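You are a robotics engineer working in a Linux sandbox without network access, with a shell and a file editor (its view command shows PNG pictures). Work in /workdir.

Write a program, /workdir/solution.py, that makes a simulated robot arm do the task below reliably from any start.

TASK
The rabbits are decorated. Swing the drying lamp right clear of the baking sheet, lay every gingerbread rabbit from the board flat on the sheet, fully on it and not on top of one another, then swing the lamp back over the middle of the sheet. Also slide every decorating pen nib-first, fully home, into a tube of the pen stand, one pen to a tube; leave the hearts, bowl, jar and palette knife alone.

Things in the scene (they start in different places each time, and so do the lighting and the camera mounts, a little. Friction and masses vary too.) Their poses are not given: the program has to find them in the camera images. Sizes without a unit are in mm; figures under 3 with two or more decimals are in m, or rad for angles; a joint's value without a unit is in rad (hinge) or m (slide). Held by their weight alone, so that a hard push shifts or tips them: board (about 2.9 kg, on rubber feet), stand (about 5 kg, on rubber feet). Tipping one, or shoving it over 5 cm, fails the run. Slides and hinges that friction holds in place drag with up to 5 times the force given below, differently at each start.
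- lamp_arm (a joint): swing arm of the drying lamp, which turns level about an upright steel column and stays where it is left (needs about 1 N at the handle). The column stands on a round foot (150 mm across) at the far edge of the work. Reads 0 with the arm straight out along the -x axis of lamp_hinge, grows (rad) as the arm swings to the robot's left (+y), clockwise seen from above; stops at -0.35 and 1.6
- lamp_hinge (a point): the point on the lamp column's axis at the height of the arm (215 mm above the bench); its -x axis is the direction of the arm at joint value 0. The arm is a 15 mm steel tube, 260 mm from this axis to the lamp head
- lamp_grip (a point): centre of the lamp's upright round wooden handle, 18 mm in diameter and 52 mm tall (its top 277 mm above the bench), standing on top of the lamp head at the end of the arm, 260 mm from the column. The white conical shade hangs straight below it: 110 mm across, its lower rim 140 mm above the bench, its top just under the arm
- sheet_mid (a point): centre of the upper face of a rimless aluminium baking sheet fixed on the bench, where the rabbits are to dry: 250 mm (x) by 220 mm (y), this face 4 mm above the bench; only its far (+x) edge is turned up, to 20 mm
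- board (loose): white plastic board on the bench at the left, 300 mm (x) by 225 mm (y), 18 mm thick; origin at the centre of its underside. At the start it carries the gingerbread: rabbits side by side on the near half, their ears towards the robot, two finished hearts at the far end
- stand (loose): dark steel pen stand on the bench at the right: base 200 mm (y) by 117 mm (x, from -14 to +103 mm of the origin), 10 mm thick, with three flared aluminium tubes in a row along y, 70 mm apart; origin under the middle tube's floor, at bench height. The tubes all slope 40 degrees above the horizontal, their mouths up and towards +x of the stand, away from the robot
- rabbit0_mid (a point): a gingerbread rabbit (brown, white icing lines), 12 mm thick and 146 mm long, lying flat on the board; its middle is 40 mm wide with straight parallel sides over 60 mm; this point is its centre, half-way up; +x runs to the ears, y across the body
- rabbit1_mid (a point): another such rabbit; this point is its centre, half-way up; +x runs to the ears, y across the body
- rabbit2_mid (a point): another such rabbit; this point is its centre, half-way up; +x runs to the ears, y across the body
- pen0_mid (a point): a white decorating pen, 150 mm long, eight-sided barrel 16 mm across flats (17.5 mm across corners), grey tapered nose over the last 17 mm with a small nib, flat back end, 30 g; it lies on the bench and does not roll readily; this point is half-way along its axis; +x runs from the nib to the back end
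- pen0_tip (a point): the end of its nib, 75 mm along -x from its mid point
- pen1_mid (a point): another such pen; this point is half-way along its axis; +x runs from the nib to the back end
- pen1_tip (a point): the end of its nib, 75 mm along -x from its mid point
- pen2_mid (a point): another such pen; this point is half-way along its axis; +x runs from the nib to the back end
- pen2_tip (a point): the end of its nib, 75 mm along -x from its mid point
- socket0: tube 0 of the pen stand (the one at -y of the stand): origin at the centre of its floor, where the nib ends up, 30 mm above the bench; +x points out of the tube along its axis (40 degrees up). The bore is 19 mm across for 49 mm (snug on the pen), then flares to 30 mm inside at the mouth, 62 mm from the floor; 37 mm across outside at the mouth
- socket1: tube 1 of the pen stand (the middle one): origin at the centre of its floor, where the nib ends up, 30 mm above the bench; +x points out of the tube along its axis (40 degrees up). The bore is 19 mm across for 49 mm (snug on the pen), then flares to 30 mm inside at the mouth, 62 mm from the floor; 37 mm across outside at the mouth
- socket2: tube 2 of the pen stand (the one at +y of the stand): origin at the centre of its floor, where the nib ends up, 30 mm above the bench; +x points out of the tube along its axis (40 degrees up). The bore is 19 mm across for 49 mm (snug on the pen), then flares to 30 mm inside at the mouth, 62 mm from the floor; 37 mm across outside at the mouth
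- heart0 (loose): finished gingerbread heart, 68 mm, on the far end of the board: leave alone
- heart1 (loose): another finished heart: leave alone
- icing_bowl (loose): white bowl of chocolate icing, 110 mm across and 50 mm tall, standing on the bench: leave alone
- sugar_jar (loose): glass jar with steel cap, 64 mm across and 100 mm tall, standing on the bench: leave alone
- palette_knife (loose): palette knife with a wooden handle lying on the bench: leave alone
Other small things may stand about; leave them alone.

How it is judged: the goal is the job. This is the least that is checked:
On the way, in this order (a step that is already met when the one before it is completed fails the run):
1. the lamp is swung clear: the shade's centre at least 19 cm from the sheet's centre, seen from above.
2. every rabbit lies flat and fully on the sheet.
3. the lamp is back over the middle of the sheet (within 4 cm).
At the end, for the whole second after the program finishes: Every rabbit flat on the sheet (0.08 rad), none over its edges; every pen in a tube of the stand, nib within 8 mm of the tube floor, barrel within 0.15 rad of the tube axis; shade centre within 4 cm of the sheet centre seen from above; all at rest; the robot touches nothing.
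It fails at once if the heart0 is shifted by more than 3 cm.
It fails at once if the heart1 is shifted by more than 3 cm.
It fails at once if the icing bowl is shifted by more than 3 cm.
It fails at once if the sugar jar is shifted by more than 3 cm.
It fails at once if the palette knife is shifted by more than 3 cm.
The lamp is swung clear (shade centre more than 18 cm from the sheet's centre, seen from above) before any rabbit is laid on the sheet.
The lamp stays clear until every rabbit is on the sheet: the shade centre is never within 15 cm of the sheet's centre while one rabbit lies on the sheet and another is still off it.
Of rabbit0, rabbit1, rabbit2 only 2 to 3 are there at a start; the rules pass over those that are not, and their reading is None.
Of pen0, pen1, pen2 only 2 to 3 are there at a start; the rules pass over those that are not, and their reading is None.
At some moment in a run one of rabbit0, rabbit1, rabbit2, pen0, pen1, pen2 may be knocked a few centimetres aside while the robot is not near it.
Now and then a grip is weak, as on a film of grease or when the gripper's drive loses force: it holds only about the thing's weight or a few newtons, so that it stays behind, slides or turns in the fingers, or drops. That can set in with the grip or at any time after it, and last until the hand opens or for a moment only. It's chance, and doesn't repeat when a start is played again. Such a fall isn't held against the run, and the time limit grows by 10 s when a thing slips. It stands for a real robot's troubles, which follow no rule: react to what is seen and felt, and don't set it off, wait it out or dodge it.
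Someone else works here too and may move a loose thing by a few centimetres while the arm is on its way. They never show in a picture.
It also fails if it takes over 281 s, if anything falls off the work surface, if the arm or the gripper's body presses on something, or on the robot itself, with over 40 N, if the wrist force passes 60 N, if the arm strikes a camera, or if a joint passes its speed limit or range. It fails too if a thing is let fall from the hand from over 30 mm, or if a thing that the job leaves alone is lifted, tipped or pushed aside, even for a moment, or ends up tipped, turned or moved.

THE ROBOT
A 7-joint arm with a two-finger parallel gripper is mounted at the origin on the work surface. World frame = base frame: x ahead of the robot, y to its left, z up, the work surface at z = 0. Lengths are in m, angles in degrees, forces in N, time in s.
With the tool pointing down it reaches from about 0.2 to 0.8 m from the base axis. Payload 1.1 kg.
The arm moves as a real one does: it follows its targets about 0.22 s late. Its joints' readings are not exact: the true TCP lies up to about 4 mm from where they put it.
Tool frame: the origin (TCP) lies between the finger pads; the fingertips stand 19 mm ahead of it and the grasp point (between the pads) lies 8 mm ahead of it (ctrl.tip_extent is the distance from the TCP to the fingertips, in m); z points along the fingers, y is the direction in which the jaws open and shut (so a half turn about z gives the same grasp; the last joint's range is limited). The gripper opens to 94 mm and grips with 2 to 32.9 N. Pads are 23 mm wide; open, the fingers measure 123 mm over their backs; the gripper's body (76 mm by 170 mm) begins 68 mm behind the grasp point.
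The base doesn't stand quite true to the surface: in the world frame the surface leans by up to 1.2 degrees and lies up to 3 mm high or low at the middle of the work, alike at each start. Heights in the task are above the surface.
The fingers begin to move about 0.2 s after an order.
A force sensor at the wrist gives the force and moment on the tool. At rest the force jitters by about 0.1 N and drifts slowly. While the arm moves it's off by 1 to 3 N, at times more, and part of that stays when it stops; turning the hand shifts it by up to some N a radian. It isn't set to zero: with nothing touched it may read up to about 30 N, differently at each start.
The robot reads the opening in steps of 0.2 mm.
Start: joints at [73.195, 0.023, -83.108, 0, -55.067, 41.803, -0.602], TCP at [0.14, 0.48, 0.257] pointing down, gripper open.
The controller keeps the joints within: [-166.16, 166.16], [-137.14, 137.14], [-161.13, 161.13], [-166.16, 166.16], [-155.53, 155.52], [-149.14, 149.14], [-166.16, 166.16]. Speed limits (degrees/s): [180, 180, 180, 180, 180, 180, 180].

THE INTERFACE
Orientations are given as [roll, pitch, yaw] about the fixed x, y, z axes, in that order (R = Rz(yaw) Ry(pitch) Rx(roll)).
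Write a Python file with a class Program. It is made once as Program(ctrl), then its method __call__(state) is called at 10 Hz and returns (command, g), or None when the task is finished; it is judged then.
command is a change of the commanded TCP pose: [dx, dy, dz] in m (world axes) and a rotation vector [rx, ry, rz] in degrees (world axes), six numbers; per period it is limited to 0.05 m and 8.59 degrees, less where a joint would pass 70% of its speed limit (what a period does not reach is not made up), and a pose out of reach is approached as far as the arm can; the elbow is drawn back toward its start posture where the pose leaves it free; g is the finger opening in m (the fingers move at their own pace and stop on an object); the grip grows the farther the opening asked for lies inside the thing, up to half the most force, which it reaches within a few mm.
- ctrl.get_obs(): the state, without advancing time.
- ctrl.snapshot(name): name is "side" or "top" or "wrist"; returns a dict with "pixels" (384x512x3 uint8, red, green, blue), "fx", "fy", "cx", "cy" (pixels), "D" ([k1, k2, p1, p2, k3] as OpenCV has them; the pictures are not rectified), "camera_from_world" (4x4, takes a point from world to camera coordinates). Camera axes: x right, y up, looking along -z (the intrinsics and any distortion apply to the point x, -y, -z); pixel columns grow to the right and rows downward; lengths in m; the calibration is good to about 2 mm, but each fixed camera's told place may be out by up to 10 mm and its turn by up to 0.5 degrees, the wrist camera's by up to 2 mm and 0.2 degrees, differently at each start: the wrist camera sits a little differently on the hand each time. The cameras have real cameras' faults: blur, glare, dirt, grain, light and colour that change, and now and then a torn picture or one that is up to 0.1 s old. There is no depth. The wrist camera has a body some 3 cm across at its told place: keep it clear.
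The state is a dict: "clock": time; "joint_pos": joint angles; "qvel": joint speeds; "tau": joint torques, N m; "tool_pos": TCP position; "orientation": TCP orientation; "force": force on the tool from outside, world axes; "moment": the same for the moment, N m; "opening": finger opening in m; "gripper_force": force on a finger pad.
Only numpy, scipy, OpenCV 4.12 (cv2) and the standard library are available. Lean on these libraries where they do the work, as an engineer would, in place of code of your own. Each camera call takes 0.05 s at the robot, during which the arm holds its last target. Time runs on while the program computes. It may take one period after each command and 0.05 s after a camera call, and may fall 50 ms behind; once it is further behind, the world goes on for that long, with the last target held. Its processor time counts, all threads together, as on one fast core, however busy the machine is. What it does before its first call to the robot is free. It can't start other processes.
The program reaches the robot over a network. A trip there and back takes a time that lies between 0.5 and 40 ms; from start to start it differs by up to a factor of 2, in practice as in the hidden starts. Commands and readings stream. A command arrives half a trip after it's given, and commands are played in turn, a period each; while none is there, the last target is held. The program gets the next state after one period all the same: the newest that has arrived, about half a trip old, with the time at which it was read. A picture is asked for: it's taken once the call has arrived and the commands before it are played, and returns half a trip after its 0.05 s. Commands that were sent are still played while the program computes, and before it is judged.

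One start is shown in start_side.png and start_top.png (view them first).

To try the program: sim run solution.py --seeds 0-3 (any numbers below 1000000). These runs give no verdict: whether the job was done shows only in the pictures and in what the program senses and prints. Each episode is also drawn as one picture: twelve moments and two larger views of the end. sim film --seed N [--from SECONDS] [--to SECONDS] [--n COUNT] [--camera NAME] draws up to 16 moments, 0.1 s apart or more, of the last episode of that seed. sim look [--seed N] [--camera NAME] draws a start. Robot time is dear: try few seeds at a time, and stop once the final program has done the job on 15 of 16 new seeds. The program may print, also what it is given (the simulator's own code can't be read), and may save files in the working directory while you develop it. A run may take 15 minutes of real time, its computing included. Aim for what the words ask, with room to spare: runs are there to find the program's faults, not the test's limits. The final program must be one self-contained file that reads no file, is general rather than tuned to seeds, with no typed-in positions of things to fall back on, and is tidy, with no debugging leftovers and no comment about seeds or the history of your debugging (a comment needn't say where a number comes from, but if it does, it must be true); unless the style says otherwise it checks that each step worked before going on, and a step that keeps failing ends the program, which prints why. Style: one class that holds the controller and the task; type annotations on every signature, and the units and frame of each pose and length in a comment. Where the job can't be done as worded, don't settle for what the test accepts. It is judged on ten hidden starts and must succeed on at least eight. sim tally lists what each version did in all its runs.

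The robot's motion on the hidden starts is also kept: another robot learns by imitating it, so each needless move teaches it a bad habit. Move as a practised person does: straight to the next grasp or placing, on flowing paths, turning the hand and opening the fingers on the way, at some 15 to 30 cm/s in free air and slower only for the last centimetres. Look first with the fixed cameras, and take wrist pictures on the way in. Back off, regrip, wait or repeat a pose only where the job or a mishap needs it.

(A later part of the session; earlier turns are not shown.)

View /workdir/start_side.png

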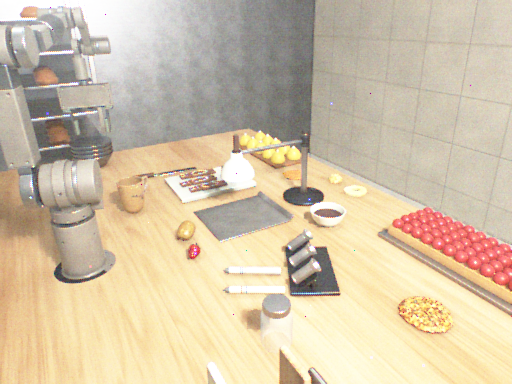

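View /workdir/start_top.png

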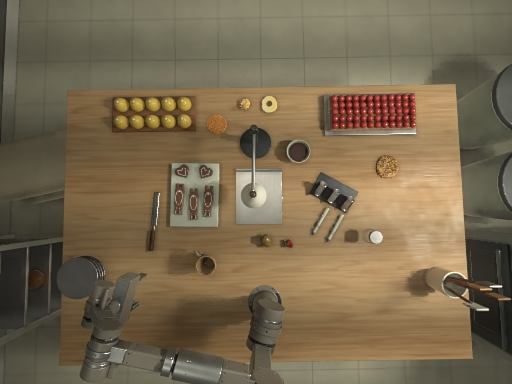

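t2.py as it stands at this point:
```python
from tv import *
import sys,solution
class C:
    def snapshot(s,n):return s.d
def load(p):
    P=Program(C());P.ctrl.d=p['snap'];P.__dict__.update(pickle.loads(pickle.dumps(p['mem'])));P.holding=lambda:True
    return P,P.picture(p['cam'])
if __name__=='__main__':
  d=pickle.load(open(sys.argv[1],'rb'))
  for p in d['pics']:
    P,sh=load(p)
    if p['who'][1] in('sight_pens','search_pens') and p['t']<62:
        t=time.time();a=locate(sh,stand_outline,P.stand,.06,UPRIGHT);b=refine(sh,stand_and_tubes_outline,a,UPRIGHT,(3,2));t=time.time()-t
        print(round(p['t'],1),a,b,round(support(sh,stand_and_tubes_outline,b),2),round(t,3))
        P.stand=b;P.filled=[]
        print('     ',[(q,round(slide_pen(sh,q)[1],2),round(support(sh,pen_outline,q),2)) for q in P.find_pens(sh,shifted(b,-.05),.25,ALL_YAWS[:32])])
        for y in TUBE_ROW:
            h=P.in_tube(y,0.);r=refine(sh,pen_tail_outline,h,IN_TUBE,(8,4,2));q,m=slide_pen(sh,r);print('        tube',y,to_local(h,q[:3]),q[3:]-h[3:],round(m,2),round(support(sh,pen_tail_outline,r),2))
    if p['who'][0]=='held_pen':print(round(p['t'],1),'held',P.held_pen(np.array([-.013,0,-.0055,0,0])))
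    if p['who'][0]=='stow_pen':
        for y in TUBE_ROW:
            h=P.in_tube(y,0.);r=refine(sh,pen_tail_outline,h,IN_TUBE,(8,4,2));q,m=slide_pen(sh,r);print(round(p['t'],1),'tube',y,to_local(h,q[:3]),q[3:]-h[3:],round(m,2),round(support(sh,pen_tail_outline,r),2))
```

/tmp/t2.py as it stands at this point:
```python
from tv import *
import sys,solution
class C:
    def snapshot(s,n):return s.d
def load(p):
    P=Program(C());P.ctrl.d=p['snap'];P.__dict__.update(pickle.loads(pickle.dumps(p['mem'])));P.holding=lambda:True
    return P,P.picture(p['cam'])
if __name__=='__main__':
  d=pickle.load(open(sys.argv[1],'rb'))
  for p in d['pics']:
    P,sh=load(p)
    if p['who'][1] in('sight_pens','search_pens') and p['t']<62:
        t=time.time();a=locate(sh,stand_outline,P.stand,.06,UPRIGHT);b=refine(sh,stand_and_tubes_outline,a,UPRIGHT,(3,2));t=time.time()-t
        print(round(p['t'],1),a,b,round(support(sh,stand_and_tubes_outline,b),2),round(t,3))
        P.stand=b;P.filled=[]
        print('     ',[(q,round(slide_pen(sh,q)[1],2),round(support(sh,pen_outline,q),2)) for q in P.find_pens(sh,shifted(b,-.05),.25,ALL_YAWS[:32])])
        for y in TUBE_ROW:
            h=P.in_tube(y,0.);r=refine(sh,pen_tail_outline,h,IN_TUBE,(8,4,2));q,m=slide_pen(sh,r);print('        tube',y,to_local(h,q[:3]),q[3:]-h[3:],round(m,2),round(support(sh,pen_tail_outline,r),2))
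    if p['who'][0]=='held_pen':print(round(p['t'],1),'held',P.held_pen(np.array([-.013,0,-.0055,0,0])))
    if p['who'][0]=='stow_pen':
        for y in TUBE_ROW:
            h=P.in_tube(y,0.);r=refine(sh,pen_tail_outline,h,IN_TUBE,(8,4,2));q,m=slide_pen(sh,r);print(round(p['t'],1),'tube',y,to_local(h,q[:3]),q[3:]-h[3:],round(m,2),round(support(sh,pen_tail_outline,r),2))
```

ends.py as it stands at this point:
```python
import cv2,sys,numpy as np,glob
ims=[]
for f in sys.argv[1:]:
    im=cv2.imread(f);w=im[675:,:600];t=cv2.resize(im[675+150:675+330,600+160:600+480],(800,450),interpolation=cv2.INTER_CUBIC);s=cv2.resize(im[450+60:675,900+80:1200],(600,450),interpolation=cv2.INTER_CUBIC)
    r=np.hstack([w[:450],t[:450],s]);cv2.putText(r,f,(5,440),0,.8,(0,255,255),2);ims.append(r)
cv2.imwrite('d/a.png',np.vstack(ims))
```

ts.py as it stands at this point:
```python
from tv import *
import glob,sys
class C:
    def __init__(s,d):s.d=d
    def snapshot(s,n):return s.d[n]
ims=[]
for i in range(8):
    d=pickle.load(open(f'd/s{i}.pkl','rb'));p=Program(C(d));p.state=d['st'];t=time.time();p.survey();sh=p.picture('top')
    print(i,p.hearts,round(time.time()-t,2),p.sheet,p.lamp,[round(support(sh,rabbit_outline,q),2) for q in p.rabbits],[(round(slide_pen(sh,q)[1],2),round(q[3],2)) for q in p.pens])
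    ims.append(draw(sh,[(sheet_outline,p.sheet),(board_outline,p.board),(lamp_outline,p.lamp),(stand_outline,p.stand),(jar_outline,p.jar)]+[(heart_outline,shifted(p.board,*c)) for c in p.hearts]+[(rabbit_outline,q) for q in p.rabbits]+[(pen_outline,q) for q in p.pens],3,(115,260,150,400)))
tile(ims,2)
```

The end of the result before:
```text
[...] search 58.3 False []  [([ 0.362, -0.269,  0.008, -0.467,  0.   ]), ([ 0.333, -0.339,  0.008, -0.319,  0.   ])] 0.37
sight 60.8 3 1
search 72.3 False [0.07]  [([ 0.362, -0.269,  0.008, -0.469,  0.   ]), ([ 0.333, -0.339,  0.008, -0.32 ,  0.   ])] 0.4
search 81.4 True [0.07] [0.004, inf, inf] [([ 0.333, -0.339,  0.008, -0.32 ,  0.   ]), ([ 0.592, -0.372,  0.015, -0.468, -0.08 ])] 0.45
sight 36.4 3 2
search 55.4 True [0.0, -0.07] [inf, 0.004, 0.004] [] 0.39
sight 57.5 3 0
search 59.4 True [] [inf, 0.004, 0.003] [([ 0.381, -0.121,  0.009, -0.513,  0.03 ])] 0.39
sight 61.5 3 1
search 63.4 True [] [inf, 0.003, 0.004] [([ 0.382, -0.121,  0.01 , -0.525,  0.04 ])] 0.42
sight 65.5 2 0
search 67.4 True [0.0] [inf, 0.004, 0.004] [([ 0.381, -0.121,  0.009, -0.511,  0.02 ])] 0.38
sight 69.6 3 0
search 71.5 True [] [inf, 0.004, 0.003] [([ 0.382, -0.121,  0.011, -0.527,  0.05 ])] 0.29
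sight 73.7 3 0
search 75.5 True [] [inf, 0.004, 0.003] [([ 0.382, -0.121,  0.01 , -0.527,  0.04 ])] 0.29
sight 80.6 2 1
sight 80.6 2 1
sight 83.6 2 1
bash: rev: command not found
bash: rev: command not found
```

```bash
cd /workdir && sed -i 's/print(i,p.hearts,round(time.time()-t,2),p.sheet,p.lamp,/print(i,/' ts.py; python3 ts.py | sed 's/np.float64//g'; cat > t19.py <<'E'
from t2 import *
import glob
for f in sorted(glob.glob('d/r*.pkl')):
  d=pickle.load(open(f,'rb'))
  for p in d['pics']:
    if p['who'][0]=='held_pen' and p['items']:
      P,sh=load(p);n=P.held_pen(np.array([-.013,0,-.0075,0,0]))
      if n[0]>-.0095 or p['items'][0][1][0]>-.0095:print(f,p['t'],p['items'][0][1],n)
    if p['who'][0]=='survey' and p['cam']=='top':
      P,sh=load(p);P.ctrl.snapshot=lambda n,d=d:d['pics'][0 if n=='wrist' else 1]['snap'];P.state=d['log'][0]['st'];P.survey();print(f,len(P.rabbits),[(round(slide_pen(sh,q)[1],2),round(float(q[3]),2)) for q in P.pens])
E
python3 t19.py;awk 'length>100' solution.py
```

```text
0 [0.9, 0.86, 0.72] [(0.82, (-0.68)), (0.8, (-0.53))]
1 [0.97, 0.95, 0.93] [(0.81, (-0.5)), (0.8, (-0.8)), (0.8, (-0.51))]
2 [0.91, 0.91, 0.86] [(0.84, (-0.82)), (0.82, (-0.44)), (0.78, (-0.85))]
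3 [0.94, 0.94] [(0.85, (-0.66)), (0.84, (-0.89)), (0.83, (-0.37))]
4 [0.93, 0.92, 0.91] [(0.82, (-0.57)), (0.81, (-0.73))]
5 [0.92, 0.92, 0.91] [(0.79, (-0.66)), (0.78, (-0.61)), (0.77, (-0.33))]
6 [0.96, 0.94] [(0.84, (-0.73)), (0.83, (-0.48))]
7 [0.91, 0.91, 0.91] [(0.85, (-0.44)), (0.83, (-0.62))]
d/r10748_22344.pkl 2 [(0.83, -0.48), (0.83, -0.73)]
d/r10748_22344.pkl 26.6417 [-0.008  -0.0012 -0.0076  0.      0.    ] [-0.01   -0.0012 -0.0075  0.      0.    ]
d/r13283_26834.pkl 3 [(0.81, -0.58), (0.81, -0.74), (0.8, -0.58)]
d/r13283_26834.pkl 54.3917 [-0.0071 -0.0001 -0.0075  0.      0.    ] [-0.011  -0.0001 -0.0075  0.      0.    ]
d/r15199_22479.pkl 3 [(0.85, -0.44), (0.83, -0.62)]
d/r15199_22950.pkl 3 [(0.85, -0.44), (0.83, -0.62)]
d/r15199_24366.pkl 3 [(0.85, -0.44), (0.83, -0.62)]
d/r20329_22376.pkl 2 [(0.84, -0.66), (0.84, -0.89), (0.8, -0.37)]
d/r21874_23310.pkl 3 [(0.81, -0.8), (0.79, -0.87), (0.78, -0.81)]
d/r25116_23650.pkl 3 [(0.82, -0.42), (0.82, -0.65), (0.8, -0.38)]
d/r25116_24686.pkl 3 [(0.82, -0.42), (0.82, -0.65), (0.8, -0.38)]
d/r28391_24962.pkl 2 [(0.8, -0.52), (0.8, -0.49)]
d/r29987_25488.pkl 3 [(0.82, -0.59), (0.82, -0.46), (0.8, -0.52)]
d/r29987_25488.pkl 41.9333 [-0.004  0.     0.     0.     0.   ] [-0.004  -0.0001 -0.0075  0.      0.    ]
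d/r29987_25488.pkl 72.4333 [-0.004   0.0001  0.      0.      0.    ] [-0.005  -0.     -0.0075  0.      0.    ]
d/r33660_23274.pkl 3 [(0.76, -0.9), (0.74, -0.52), (0.72, -0.64)]
d/r33774_23489.pkl 3 [(0.79, -0.54), (0.78, -0.32)]
d/r33774_24629.pkl 3 [(0.79, -0.54), (0.78, -0.32)]
d/r39798_23662.pkl 3 [(0.78, -0.24), (0.78, -0.47), (0.74, -0.3)]
d/r477_23287.pkl 3 [(0.83, -0.88), (0.83, -0.77), (0.82, -0.66)]
d/r61101_23270.pkl 3 [(0.82, -0.71), (0.81, -0.37), (0.8, -0.59)]
d/r7003_22409.pkl 3 [(0.78, -0.61), (0.78, -0.66), (0.77, -0.32)]
d/r7003_22409.pkl 56.125 [-0.0072 -0.0005 -0.0076  0.      0.    ] [-0.007  -0.0006 -0.0075  0.      0.    ]
d/r7003_22409.pkl 57.5 [-0.0052 -0.0009 -0.0076  0.      0.    ] [-0.006  -0.0009 -0.0075  0.      0.    ]
```

```bash
cd /workdir && cp solution.py final3.py && sim run solution.py --seeds 300-303 && python3 ends.py pics/film_*_30{0,1,2,3}.png
```

View /workdir/d/a.png

```text
seed 300: ran (61.68 s, 0.58 s of it while the program computed)
  peaks (forces smoothed over 0.04 s; joint_speed as a share of its limit): {'wrist_N': 19.21, 'joint_speed': 0.44}
  printed:
    12.3 s: the grip on the rabbit slipped
    34.6 s: the grip on the pen slipped
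    37.1 s: the grip on the pen slipped
    Done: 3 rabbits laid, 2 pens stowed.
seed 301: ran (57.39 s, 0.57 s of it while the program computed)
  peaks (forces smoothed over 0.04 s; joint_speed as a share of its limit): {'wrist_N': 17.64, 'joint_speed': 0.53}
  printed:
    Done: 2 rabbits laid, 3 pens stowed.
seed 302: ran (55.91 s, 0.48 s of it while the program computed)
  peaks (forces smoothed over 0.04 s; joint_speed as a share of its limit): {'wrist_N': 19.82, 'joint_speed': 0.41}
  printed:
    Done: 3 rabbits laid, 2 pens stowed.
seed 303: ran (47.62 s, 0.47 s of it while the program computed)
  peaks (forces smoothed over 0.04 s; joint_speed as a share of its limit): {'wrist_N': 20.52, 'joint_speed': 0.44}
  printed:
    Done: 2 rabbits laid, 2 pens stowed.
seed 300 drawn, picture: /workdir/pics/film_48_300.png
seed 301 drawn, picture: /workdir/pics/film_48_301.png
seed 302 drawn, picture: /workdir/pics/film_48_302.png
seed 303 drawn, picture: /workdir/pics/film_48_303.png
4 run
```

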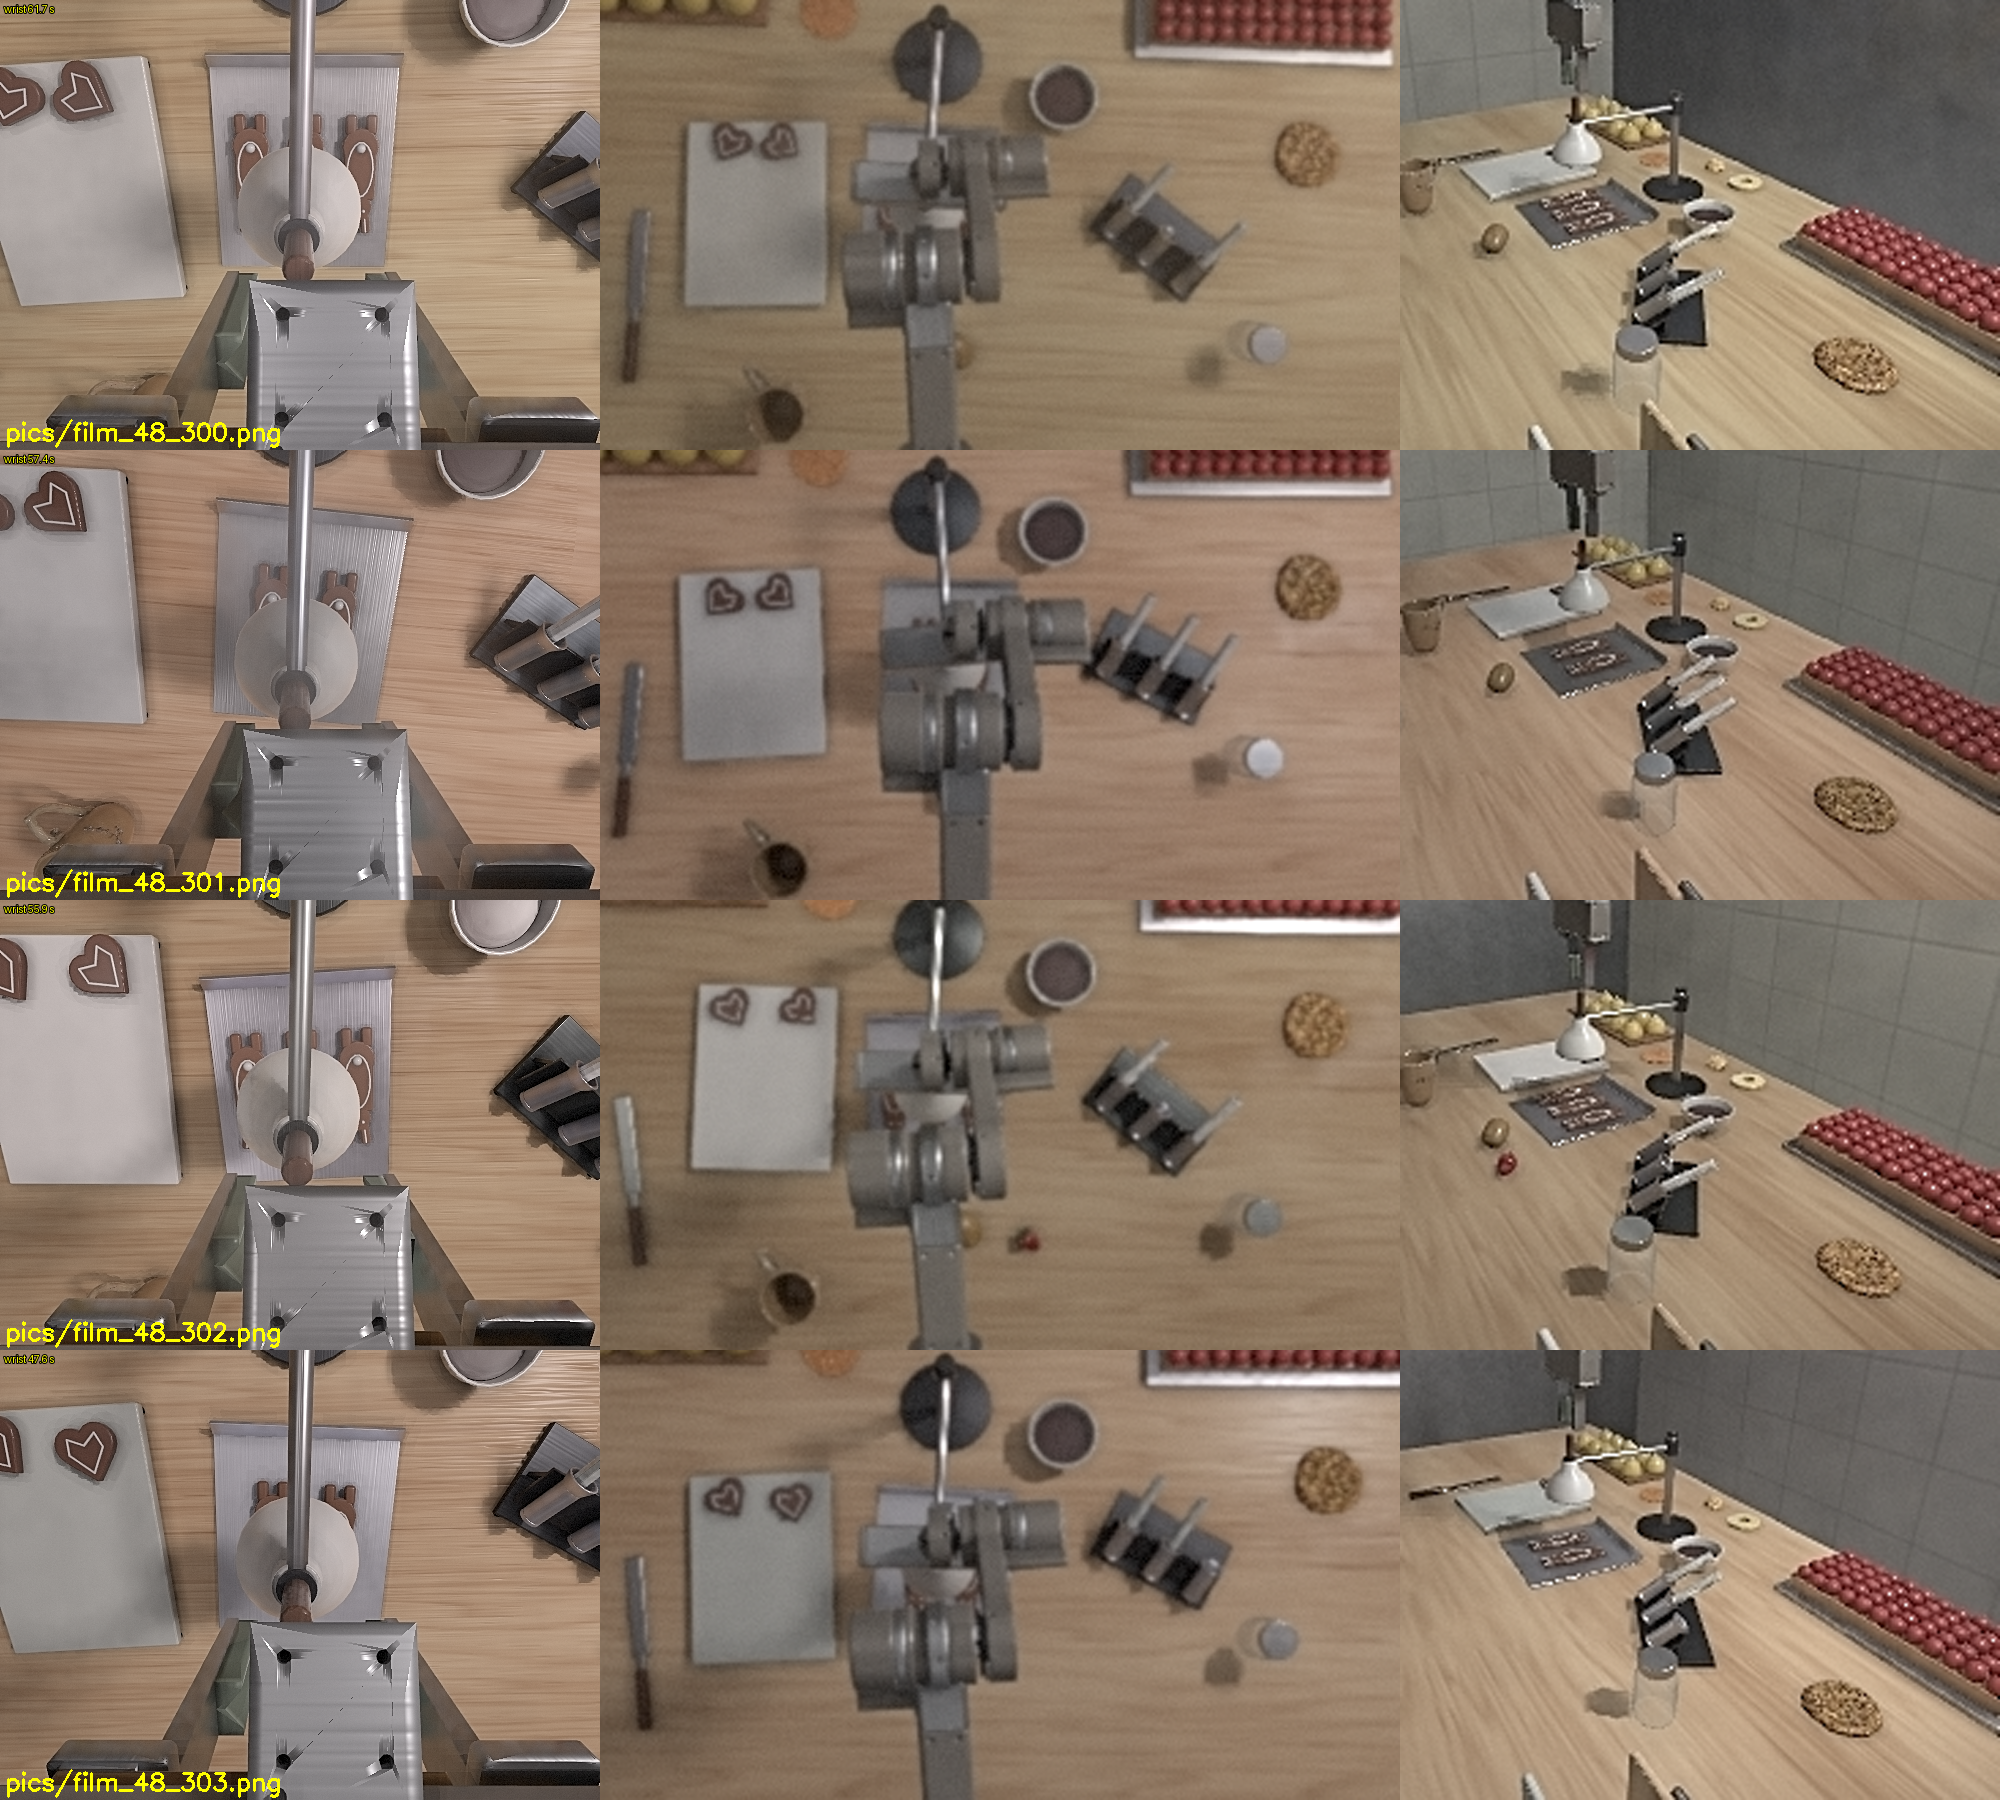

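```bash
cd /workdir && sim film --seed 300 --from 33.8 --to 39.8 --n 16 --camera wrist && cp $(ls -t pics/part* | head -1) d/b.png
```

View /workdir/d/b.png

```text
picture: /workdir/pics/part_6_300.png
```

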